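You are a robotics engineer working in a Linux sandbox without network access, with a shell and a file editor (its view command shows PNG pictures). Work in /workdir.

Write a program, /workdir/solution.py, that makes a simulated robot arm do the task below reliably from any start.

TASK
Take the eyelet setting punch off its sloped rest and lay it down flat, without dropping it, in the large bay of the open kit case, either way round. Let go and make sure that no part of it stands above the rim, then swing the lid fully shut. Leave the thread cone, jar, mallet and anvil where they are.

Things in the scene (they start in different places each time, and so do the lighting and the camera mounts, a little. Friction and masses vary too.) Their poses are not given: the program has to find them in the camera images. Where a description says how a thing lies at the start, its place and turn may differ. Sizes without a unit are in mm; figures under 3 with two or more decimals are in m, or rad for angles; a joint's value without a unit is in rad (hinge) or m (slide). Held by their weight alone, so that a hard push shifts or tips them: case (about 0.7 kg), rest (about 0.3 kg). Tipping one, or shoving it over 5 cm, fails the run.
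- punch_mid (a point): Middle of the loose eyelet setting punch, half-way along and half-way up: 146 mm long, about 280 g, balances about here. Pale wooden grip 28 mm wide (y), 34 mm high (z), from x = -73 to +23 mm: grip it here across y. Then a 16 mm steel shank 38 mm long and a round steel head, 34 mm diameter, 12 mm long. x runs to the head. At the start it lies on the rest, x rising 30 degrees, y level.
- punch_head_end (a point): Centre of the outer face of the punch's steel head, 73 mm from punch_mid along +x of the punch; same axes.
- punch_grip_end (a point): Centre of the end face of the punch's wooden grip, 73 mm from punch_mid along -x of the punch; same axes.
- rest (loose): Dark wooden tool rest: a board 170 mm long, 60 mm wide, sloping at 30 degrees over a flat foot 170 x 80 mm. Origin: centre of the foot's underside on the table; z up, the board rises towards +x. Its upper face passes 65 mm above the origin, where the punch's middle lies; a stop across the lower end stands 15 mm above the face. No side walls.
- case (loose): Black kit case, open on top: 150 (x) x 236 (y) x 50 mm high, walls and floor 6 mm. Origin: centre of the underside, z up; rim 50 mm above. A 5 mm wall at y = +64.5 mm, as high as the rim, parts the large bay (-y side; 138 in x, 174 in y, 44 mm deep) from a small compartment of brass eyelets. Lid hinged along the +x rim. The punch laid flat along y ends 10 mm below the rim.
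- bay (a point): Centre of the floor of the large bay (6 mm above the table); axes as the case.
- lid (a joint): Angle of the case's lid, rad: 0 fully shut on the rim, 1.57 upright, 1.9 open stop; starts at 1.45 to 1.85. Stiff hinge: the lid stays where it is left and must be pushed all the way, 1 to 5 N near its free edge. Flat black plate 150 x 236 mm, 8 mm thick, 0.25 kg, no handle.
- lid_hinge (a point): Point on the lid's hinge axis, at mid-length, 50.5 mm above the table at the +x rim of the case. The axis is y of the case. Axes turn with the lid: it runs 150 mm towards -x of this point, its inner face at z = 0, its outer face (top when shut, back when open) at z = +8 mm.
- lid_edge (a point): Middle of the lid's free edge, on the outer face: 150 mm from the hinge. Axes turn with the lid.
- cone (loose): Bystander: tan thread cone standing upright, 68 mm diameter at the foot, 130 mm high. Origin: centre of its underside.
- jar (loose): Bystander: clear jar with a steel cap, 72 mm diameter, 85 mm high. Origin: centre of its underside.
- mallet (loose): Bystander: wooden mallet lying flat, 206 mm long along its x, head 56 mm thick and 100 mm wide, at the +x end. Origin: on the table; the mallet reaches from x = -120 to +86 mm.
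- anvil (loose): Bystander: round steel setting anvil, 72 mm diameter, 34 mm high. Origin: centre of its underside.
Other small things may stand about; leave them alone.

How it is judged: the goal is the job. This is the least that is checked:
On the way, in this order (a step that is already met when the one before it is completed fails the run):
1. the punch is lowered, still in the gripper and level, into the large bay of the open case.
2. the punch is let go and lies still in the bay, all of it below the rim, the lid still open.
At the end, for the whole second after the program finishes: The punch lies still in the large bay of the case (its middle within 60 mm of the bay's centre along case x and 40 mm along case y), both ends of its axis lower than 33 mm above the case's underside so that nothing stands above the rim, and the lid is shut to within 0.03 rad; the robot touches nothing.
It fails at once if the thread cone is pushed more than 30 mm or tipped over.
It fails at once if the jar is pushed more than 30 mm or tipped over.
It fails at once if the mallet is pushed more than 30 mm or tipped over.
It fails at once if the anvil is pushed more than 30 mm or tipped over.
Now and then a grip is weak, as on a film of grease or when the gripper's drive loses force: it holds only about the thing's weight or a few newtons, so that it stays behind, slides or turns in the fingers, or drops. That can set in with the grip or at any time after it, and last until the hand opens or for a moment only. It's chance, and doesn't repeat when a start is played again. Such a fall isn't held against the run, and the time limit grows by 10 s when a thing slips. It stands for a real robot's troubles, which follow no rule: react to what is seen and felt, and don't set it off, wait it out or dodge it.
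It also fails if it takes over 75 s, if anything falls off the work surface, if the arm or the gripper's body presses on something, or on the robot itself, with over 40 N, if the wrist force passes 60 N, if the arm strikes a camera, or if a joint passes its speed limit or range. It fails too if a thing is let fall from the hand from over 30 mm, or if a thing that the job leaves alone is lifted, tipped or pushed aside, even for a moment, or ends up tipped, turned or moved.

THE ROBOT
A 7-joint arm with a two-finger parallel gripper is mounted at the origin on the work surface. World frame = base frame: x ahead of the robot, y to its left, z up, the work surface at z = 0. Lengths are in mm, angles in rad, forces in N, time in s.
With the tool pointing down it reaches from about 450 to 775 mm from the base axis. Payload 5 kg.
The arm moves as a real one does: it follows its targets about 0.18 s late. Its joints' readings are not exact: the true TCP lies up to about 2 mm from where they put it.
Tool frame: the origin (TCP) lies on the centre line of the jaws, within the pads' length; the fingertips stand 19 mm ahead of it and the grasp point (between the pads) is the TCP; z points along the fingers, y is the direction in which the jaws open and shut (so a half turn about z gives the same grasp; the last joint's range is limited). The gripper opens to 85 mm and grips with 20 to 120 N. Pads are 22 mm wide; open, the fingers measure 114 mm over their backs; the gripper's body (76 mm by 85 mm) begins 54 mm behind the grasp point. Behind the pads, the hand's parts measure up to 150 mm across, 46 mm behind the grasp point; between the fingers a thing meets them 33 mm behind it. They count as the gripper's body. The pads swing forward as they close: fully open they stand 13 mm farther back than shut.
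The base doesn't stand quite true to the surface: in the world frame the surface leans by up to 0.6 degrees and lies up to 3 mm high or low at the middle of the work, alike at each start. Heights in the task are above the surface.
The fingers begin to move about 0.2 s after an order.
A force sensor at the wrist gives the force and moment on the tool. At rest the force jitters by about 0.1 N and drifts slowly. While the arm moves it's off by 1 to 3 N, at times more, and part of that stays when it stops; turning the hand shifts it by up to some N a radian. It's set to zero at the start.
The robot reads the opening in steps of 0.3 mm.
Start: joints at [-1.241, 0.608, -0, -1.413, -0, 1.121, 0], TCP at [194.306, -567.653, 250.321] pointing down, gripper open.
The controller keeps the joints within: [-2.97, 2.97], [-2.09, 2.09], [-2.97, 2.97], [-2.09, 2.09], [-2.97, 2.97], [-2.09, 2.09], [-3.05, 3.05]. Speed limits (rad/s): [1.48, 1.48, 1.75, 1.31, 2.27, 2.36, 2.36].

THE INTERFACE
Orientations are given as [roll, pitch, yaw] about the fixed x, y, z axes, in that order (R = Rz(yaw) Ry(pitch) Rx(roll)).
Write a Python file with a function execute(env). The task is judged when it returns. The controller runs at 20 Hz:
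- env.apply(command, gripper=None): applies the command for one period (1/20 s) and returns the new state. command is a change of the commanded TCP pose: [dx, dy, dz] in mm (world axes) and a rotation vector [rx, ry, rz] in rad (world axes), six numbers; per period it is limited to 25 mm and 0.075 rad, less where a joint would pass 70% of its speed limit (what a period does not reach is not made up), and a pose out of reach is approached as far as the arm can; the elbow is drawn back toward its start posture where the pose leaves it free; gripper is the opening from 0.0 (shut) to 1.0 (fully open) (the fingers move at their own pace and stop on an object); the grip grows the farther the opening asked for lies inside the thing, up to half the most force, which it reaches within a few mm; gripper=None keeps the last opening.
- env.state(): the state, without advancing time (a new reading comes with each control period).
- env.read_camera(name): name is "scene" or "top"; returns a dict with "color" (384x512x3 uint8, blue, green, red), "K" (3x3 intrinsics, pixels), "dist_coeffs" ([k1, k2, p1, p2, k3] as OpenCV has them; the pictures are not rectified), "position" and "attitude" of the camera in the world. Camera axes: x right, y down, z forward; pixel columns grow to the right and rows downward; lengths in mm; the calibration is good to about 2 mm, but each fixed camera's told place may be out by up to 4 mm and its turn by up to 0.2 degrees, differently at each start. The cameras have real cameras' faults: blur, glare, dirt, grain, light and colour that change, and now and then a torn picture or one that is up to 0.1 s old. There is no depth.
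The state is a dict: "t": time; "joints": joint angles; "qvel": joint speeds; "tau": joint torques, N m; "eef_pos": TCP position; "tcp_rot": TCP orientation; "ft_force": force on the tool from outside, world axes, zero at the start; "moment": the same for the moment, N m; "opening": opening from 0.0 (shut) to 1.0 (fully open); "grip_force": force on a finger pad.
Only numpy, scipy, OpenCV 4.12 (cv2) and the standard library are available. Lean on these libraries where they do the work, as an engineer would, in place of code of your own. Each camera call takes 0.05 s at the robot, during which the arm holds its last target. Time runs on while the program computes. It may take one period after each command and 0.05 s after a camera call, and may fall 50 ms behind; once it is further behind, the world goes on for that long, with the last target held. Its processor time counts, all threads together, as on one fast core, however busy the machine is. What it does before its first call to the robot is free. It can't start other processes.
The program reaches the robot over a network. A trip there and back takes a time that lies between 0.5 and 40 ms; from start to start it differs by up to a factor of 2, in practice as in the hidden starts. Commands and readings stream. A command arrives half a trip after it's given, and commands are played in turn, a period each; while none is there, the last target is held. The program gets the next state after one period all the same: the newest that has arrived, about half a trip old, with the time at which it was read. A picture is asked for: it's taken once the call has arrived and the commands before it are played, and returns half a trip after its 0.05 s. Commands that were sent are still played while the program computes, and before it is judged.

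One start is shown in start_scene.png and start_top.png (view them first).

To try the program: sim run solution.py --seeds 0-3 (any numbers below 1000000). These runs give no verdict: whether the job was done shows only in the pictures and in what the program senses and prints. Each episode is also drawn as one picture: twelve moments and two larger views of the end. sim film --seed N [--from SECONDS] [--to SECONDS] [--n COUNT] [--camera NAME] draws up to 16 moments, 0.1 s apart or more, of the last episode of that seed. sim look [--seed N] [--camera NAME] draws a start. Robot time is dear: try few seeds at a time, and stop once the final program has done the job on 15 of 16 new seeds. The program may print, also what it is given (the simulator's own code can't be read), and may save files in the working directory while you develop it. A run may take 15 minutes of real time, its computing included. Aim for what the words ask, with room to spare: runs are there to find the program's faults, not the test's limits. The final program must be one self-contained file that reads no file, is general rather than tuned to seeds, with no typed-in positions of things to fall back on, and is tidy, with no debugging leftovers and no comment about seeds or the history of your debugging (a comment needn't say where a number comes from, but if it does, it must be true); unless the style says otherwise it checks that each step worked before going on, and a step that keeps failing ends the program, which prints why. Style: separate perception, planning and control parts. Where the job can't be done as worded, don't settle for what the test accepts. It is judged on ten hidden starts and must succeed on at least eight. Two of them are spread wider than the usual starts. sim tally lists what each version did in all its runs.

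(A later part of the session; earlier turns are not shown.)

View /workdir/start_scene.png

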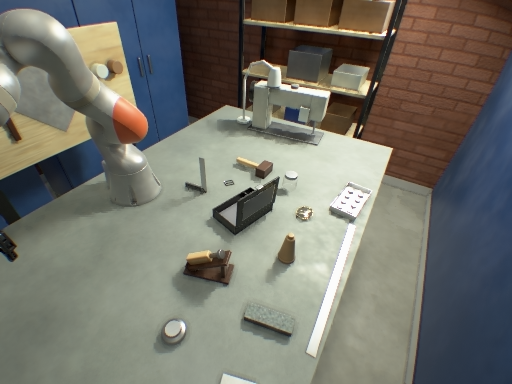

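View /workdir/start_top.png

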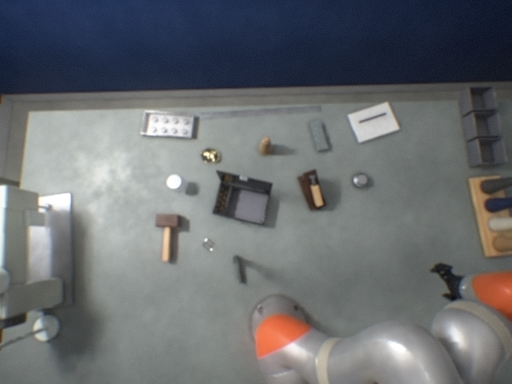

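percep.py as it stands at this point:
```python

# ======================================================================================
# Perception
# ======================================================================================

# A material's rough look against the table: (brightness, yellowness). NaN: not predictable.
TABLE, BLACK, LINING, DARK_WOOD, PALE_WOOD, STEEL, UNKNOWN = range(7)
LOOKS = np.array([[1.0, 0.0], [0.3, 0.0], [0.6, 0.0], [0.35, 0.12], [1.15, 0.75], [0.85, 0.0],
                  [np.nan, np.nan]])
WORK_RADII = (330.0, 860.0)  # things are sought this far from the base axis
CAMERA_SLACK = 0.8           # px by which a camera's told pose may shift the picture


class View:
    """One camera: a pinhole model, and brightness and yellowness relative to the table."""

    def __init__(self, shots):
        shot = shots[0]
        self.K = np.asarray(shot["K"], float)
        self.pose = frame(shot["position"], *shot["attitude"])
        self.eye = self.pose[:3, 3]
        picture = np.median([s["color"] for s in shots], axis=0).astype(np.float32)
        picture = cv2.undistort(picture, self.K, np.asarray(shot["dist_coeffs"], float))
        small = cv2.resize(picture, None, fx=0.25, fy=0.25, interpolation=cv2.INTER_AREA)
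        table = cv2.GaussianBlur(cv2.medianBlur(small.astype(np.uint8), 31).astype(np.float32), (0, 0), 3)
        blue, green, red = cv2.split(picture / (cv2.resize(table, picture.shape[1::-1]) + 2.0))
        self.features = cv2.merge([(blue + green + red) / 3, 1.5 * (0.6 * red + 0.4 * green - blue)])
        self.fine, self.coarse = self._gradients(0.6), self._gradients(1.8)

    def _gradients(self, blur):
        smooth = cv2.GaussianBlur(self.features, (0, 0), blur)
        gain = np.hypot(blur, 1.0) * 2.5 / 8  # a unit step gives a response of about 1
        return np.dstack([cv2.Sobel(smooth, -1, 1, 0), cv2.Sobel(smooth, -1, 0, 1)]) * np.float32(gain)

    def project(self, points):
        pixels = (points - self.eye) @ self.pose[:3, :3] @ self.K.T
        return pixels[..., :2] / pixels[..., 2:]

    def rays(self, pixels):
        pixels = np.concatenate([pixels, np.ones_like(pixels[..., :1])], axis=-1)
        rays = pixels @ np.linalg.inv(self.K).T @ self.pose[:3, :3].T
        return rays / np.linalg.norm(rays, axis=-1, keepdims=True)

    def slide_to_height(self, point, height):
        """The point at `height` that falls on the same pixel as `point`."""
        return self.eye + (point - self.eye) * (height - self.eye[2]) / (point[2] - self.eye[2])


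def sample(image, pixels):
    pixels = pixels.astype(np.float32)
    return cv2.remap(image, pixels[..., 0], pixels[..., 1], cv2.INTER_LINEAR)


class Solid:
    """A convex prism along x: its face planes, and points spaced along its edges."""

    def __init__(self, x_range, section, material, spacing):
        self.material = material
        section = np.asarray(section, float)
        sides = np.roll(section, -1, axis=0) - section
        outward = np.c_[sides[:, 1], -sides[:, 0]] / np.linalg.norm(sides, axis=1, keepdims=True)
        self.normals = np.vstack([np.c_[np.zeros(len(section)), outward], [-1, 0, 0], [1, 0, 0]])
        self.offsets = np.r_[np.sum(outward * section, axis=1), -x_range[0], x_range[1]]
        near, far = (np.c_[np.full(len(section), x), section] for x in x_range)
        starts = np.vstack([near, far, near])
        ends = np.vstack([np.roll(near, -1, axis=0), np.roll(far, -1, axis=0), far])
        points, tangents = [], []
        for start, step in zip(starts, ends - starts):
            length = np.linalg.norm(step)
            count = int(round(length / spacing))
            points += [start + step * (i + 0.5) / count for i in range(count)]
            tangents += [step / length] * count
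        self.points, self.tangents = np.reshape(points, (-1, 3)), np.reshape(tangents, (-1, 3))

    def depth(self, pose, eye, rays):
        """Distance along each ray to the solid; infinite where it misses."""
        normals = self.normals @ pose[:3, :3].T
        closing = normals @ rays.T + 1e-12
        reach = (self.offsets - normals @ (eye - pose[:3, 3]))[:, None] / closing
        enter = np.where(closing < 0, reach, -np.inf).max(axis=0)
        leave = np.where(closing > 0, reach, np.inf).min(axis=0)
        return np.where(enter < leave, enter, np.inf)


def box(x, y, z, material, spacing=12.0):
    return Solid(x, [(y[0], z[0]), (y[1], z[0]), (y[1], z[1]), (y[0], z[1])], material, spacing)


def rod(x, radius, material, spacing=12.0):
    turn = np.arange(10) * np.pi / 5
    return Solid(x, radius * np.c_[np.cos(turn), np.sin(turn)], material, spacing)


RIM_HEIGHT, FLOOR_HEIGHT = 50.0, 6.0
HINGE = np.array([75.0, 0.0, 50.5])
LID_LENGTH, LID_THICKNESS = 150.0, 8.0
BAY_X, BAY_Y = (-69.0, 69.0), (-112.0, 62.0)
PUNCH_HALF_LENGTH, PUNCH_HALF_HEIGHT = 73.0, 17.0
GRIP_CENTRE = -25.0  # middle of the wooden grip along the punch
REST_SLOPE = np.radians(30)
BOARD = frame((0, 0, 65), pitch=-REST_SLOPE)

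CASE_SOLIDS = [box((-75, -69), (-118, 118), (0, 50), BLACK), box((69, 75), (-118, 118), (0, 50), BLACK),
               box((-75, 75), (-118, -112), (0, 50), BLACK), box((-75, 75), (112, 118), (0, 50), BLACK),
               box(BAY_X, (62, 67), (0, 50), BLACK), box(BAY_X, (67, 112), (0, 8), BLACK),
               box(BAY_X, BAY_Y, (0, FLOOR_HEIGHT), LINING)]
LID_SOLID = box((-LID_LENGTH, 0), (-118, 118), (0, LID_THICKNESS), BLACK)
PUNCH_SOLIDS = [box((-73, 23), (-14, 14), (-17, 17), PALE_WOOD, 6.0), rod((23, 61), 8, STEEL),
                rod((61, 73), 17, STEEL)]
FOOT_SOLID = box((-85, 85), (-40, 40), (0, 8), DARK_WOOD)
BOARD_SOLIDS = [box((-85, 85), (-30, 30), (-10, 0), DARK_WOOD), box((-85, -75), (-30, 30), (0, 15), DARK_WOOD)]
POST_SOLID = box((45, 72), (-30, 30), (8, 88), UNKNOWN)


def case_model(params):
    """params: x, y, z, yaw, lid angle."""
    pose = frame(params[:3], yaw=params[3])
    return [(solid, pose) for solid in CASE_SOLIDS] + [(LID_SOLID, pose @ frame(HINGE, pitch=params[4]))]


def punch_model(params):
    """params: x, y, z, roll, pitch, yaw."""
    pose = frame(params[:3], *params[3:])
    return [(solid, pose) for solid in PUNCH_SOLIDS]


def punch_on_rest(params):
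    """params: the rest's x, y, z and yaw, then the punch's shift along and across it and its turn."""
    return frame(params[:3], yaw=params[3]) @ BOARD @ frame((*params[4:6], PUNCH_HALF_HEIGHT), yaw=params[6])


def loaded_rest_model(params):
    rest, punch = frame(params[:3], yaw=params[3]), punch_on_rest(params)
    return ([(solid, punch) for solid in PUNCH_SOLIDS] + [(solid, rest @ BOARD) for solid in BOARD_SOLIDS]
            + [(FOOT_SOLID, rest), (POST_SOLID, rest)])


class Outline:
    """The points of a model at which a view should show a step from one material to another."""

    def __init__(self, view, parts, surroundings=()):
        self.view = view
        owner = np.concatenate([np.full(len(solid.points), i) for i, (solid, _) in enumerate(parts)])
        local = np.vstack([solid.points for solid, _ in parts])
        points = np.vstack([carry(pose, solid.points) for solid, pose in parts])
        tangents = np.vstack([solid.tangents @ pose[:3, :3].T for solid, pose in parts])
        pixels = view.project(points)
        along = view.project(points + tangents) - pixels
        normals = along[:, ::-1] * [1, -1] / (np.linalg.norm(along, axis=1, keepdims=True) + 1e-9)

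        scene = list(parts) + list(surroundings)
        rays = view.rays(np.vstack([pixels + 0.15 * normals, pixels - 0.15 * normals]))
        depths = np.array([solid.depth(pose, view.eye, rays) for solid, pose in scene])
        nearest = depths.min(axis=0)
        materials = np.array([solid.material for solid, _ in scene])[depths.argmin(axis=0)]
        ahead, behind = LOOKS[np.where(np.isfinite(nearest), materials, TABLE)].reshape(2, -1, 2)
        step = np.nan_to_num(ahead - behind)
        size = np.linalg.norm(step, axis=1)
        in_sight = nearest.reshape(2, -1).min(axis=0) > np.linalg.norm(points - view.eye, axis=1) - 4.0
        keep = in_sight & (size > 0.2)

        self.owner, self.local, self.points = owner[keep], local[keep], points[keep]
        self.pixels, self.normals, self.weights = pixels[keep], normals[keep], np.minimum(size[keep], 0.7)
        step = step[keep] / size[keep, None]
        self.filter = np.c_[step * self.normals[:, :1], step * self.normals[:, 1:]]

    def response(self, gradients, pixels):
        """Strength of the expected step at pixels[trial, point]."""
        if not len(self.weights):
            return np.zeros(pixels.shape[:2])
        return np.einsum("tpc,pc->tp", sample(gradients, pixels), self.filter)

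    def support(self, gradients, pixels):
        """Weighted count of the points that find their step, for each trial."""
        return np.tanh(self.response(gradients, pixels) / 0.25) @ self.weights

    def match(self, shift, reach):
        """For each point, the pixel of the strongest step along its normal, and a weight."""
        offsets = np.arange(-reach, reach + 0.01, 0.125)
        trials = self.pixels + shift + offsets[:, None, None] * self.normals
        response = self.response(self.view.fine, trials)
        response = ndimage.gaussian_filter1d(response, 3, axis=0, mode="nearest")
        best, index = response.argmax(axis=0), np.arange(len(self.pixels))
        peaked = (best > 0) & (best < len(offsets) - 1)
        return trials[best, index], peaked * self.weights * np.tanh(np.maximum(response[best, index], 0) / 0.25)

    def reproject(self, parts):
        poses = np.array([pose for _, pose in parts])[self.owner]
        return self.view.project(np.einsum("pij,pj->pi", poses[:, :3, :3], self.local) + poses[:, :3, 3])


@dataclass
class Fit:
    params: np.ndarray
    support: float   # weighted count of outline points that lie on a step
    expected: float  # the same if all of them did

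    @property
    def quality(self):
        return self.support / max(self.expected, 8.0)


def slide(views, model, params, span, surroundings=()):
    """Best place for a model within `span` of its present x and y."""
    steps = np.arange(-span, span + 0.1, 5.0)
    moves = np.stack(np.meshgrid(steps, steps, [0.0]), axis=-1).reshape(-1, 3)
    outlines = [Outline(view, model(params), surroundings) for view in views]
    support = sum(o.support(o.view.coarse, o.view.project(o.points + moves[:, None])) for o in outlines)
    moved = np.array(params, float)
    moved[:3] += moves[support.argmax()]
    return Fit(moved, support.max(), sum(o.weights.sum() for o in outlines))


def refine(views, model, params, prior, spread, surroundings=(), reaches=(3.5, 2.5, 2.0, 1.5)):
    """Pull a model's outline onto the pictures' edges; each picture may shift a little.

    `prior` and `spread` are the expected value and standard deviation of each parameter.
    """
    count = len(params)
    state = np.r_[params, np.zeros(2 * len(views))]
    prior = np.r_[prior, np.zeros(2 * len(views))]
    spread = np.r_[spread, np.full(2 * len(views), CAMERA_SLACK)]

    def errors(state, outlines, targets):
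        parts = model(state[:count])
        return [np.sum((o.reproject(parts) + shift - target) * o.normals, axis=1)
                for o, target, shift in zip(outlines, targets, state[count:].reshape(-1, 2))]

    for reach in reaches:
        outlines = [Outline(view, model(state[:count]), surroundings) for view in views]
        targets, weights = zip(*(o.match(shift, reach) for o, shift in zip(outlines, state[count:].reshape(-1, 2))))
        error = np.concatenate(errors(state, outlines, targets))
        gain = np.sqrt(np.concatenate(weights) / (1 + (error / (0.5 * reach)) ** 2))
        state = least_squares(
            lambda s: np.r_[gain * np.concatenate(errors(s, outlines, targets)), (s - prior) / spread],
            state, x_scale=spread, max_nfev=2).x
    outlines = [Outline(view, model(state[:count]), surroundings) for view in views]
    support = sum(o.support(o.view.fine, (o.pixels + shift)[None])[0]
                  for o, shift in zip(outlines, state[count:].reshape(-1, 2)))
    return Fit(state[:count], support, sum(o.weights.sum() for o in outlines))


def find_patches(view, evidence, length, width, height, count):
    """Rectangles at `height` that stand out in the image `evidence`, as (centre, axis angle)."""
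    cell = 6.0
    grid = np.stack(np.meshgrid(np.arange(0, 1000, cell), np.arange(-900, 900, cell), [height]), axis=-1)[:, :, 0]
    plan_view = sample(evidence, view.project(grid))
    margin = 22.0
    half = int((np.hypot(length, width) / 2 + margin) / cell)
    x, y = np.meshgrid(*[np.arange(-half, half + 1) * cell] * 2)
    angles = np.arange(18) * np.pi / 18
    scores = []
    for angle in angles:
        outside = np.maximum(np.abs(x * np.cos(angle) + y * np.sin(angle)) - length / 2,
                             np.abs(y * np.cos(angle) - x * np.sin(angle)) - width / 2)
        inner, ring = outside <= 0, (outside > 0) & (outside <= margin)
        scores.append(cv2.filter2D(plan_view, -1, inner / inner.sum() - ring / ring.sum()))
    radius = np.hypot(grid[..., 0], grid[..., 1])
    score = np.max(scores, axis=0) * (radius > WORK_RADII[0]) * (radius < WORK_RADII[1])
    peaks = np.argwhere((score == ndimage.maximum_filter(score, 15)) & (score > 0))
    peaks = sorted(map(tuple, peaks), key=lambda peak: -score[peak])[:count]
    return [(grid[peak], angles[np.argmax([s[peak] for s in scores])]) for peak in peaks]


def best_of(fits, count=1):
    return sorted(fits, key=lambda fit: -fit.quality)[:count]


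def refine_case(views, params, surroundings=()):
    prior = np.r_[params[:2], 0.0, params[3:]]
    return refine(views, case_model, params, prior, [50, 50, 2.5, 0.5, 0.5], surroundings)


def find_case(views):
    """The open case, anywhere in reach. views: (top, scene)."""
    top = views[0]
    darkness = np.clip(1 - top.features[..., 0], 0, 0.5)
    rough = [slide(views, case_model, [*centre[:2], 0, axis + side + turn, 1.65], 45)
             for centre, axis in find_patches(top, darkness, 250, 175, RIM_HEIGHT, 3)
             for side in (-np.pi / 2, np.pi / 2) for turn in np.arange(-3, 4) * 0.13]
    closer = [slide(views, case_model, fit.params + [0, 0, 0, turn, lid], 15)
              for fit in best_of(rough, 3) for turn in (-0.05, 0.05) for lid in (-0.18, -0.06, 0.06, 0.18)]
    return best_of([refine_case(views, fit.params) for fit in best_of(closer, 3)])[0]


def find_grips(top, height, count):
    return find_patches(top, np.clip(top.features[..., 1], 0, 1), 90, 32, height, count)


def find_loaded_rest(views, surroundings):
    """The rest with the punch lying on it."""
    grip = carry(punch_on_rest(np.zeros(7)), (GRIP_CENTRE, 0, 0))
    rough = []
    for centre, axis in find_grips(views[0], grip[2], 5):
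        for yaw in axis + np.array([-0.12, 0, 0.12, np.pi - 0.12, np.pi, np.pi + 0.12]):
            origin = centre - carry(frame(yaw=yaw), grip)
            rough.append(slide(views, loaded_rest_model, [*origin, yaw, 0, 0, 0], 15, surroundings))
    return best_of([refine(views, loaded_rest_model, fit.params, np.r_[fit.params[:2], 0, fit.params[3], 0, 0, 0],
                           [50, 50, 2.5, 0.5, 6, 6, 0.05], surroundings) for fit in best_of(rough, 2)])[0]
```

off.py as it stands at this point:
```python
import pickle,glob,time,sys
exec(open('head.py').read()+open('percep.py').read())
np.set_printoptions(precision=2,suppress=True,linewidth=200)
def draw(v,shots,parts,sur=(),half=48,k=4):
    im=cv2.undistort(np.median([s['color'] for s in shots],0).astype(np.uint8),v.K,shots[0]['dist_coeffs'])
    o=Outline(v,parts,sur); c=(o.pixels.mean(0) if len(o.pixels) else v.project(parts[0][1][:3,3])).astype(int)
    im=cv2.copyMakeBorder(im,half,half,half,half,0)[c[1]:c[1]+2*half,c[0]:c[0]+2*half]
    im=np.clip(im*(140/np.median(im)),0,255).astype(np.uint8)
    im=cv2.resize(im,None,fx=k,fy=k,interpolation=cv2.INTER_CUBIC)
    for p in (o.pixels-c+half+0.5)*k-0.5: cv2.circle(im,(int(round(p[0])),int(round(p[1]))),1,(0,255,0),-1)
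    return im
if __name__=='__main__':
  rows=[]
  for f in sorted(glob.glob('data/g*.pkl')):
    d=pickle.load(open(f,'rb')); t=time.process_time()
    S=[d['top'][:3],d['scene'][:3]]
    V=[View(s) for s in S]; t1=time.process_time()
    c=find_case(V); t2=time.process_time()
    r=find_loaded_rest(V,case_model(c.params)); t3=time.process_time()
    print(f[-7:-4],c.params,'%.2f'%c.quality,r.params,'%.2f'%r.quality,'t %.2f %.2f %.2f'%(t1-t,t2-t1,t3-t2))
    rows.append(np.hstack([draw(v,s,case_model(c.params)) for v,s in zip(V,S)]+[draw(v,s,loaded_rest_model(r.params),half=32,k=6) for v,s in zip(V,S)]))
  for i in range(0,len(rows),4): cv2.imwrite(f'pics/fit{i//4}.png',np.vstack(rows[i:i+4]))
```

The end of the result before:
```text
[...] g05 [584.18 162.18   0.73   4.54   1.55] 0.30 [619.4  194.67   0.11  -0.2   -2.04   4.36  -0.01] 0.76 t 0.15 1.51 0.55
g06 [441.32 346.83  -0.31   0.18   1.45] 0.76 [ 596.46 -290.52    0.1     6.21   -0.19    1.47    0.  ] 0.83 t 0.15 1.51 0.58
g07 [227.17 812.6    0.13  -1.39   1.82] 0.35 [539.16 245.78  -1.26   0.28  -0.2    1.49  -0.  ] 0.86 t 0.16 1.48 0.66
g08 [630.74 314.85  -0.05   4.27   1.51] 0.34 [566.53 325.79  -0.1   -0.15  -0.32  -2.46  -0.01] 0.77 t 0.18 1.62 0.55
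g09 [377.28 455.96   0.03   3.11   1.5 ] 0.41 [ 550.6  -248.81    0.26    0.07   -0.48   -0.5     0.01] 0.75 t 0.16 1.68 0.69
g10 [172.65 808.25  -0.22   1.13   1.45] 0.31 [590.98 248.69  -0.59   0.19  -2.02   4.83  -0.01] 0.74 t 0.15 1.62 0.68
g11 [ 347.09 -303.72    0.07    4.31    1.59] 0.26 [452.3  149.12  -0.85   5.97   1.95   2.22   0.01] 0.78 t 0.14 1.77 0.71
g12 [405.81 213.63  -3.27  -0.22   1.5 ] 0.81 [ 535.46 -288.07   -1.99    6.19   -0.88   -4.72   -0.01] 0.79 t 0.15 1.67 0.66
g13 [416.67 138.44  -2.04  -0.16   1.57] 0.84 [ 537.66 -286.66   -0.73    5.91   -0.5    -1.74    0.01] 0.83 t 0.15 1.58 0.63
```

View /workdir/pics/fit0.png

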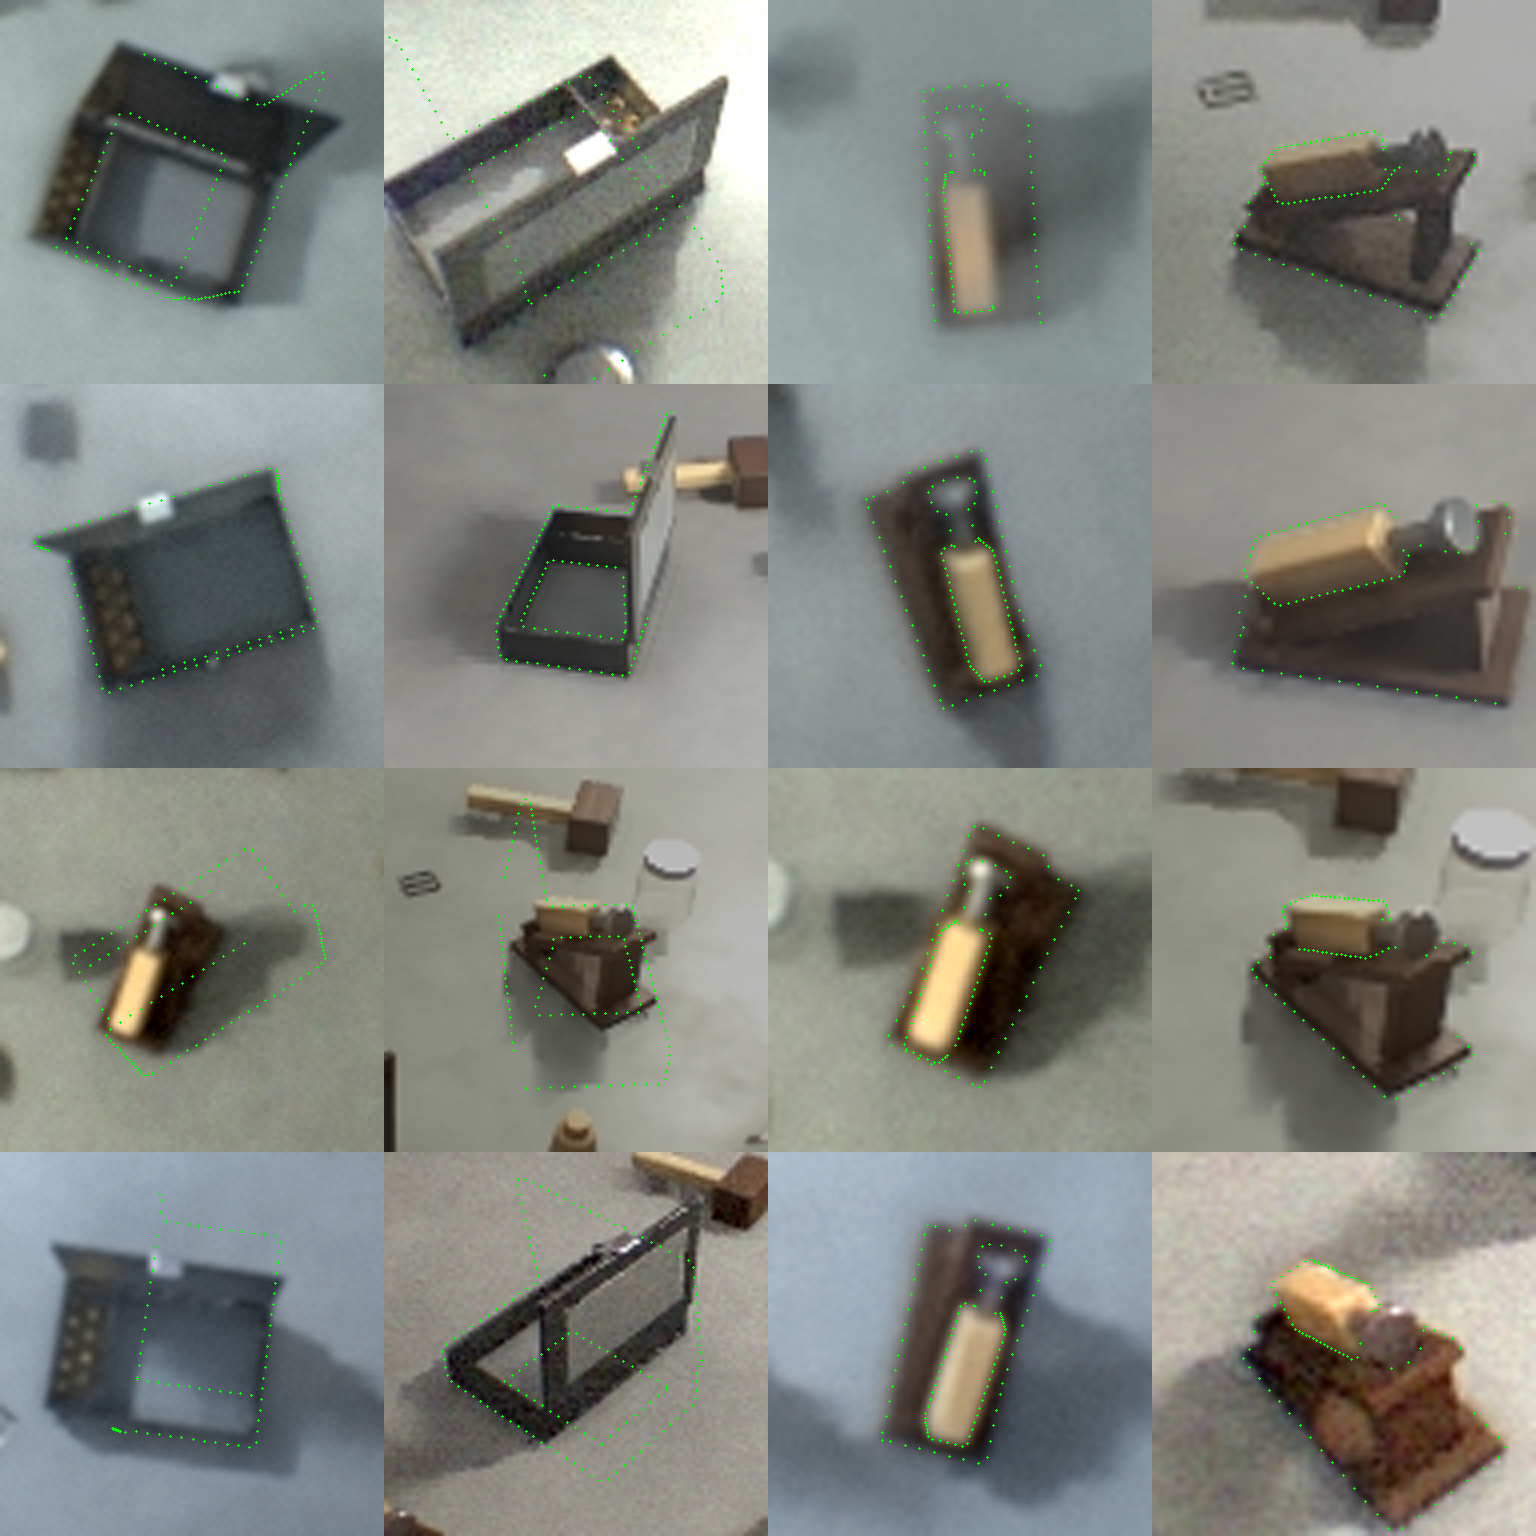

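```bash
cd /workdir; python3 - <<'E'
s=open('percep.py').read()
a=s.index('def slide(views'); b=s.index('def refine(views')
s=s[:a]+'''def slide(views, model, params, span, surroundings=(), step=5.0):
    """Best place for a model within `span` of its present x and y."""
    steps = np.arange(-span, span + 0.1, step)
    moves = np.stack(np.meshgrid(steps, steps), axis=-1).reshape(-1, 2).astype(np.float32)
    support = expected = 0.0
    for view in views:
        outline = Outline(view, model(params), surroundings)
        per_mm = np.array([view.project(outline.points + axis) - outline.pixels for axis in np.eye(3)[:2]], np.float32)
        pixels = (moves @ per_mm.reshape(2, -1)).reshape(len(moves), -1, 2) + outline.pixels.astype(np.float32)
        support = support + outline.support(view.coarse, pixels)
        expected += outline.weights.sum()
    moved = np.array(params, float)
    moved[:2] += moves[support.argmax()]
    return Fit(moved, support.max(), expected)


'''+s[b:]
s=s.replace("self.filter = np.c_[step * self.normals[:, :1], step * self.normals[:, 1:]]","self.filter = np.c_[step * self.normals[:, :1], step * self.normals[:, 1:]].astype(np.float32)")
s=s.replace('''    rough = [slide(views, case_model, [*centre[:2], 0, axis + side + turn, 1.65], 45)
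             for centre, axis in find_patches(top, darkness, 250, 175, RIM_HEIGHT, 3)
             for side in (-np.pi / 2, np.pi / 2) for turn in np.arange(-3, 4) * 0.13]
''','''    rough = [slide(views, case_model, [*centre[:2], 0, yaw, 1.65], 80, step=8.0)
             for centre, _ in find_patches(top, darkness, 240, 190, RIM_HEIGHT + 30, 3)
             for yaw in np.arange(-18, 18) * np.pi / 18]
''')
s=s.replace("def box(x, y, z, material, spacing=12.0)","def box(x, y, z, material, spacing=16.0)")
open('percep.py','w').write(s)
E
OMP_NUM_THREADS=1 python3 off.py; cat > pp.py <<'E'
from off import *
for f in sorted(glob.glob('data/g*.pkl')):
    d=pickle.load(open(f,'rb')); top=View(d['top'][:3])
    print([c[:2] for c,_ in find_patches(top,np.clip(1 - top.features[..., 0], 0, 0.5),240,190,80,3)])
E
python3 pp.py
```

```text
g00 [ 522.98 -263.5    -0.37   -0.33    1.79] 0.75 [547.25 189.08   0.46   0.08   0.86   5.02  -0.01] 0.59 t 0.24 1.81 0.64
g01 [380.   210.2   -1.91   0.31   1.57] 0.81 [ 560.51 -143.26   -1.9     0.35    1.19    3.09    0.01] 0.85 t 0.20 1.84 0.60
g02 [ 474.3  -194.6    -0.28   -0.27    1.64] 0.71 [602.67 256.63   0.14   5.84   0.49   3.71  -0.02] 0.72 t 0.17 1.71 0.61
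g03 [419.96 112.81  -1.42  -0.15   1.62] 0.77 [ 448.38 -225.66   -0.61    6.04    1.04    3.16   -0.  ] 0.87 t 0.15 1.70 0.57
g04 [548.18 234.94  -1.48   0.06   1.62] 0.78 [ 514.55 -171.82   -0.26    5.93   -2.19    0.1     0.  ] 0.79 t 0.17 1.70 0.56
g05 [ 523.49 -269.96   -0.68   -0.29    1.63] 0.76 [620.09 195.92   0.15  -0.2   -1.26   4.02  -0.01] 0.74 t 0.15 1.62 0.56
g06 [441.98 346.5   -0.02   0.18   1.45] 0.76 [ 596.62 -290.59    0.15    6.21   -0.36    1.43    0.  ] 0.82 t 0.15 1.64 0.55
g07 [ 599.25 -264.86   -1.3     0.21    1.52] 0.85 [539.39 245.85  -1.32   0.27  -0.72   1.37  -0.  ] 0.86 t 0.16 1.62 0.57
g08 [ 591.39 -250.59   -0.56   -0.08    1.47] 0.73 [565.63 325.6    0.24  -0.14  -1.34  -0.91  -0.03] 0.66 t 0.17 1.86 0.55
g09 [377.17 454.57   0.05  -3.17   1.5 ] 0.42 [ 550.85 -248.77    0.29    0.07   -0.79   -0.49    0.01] 0.74 t 0.16 1.77 0.61
g10 [ 448.77 -231.41   -1.35   -0.24    1.69] 0.73 [590.69 248.56  -0.53   0.18  -1.26   4.68  -0.  ] 0.72 t 0.16 1.86 0.60
g11 [ 343.51 -277.63   -1.8    -0.32    1.72] 0.77 [452.54 149.11  -0.84   5.97   1.64   2.19   0.01] 0.77 t 0.15 1.93 0.62
g12 [406.08 213.32  -2.84  -0.22   1.5 ] 0.81 [ 535.82 -287.98   -1.89    6.19   -1.32   -4.82   -0.01] 0.78 t 0.15 1.72 0.53
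g13 [417.12 138.    -1.84  -0.16   1.57] 0.84 [ 537.75 -286.69   -0.74    5.92   -0.47   -1.73    0.01] 0.84 t 0.15 1.71 0.63
[array([ 564., -240.]), array([204., 774.]), array([552., 144.])]
[array([384., 210.]), array([ 528., -138.]), array([ 186., -708.])]
[array([ 504., -162.]), array([606., 216.]), array([348., 786.])]
[array([432., 138.]), array([ 414., -252.]), array([402.,  18.])]
[array([558., 264.]), array([ 504., -222.]), array([576., 132.])]
[array([ 552., -234.]), array([600., 126.]), array([ 534., -348.])]
[array([438., 336.]), array([ 582., -336.]), array([468., 588.])]
[array([222., 774.]), array([ 582., -210.]), array([510., 186.])]
[array([ 600., -198.]), array([660., 288.]), array([ 114., -840.])]
[array([372., 426.]), array([180., 774.]), array([ 546., -306.])]
[array([ 480., -204.]), array([162., 780.]), array([558., 198.])]
[array([ 162., -768.]), array([ 168., -666.]), array([ 384., -246.])]
[array([396., 210.]), array([ 498., -300.]), array([426., 498.])]
[array([420., 132.]), array([ 522., -312.]), array([408.,  12.])]
```

View /workdir/pics/fit2.png

View /workdir/pics/fit0.png

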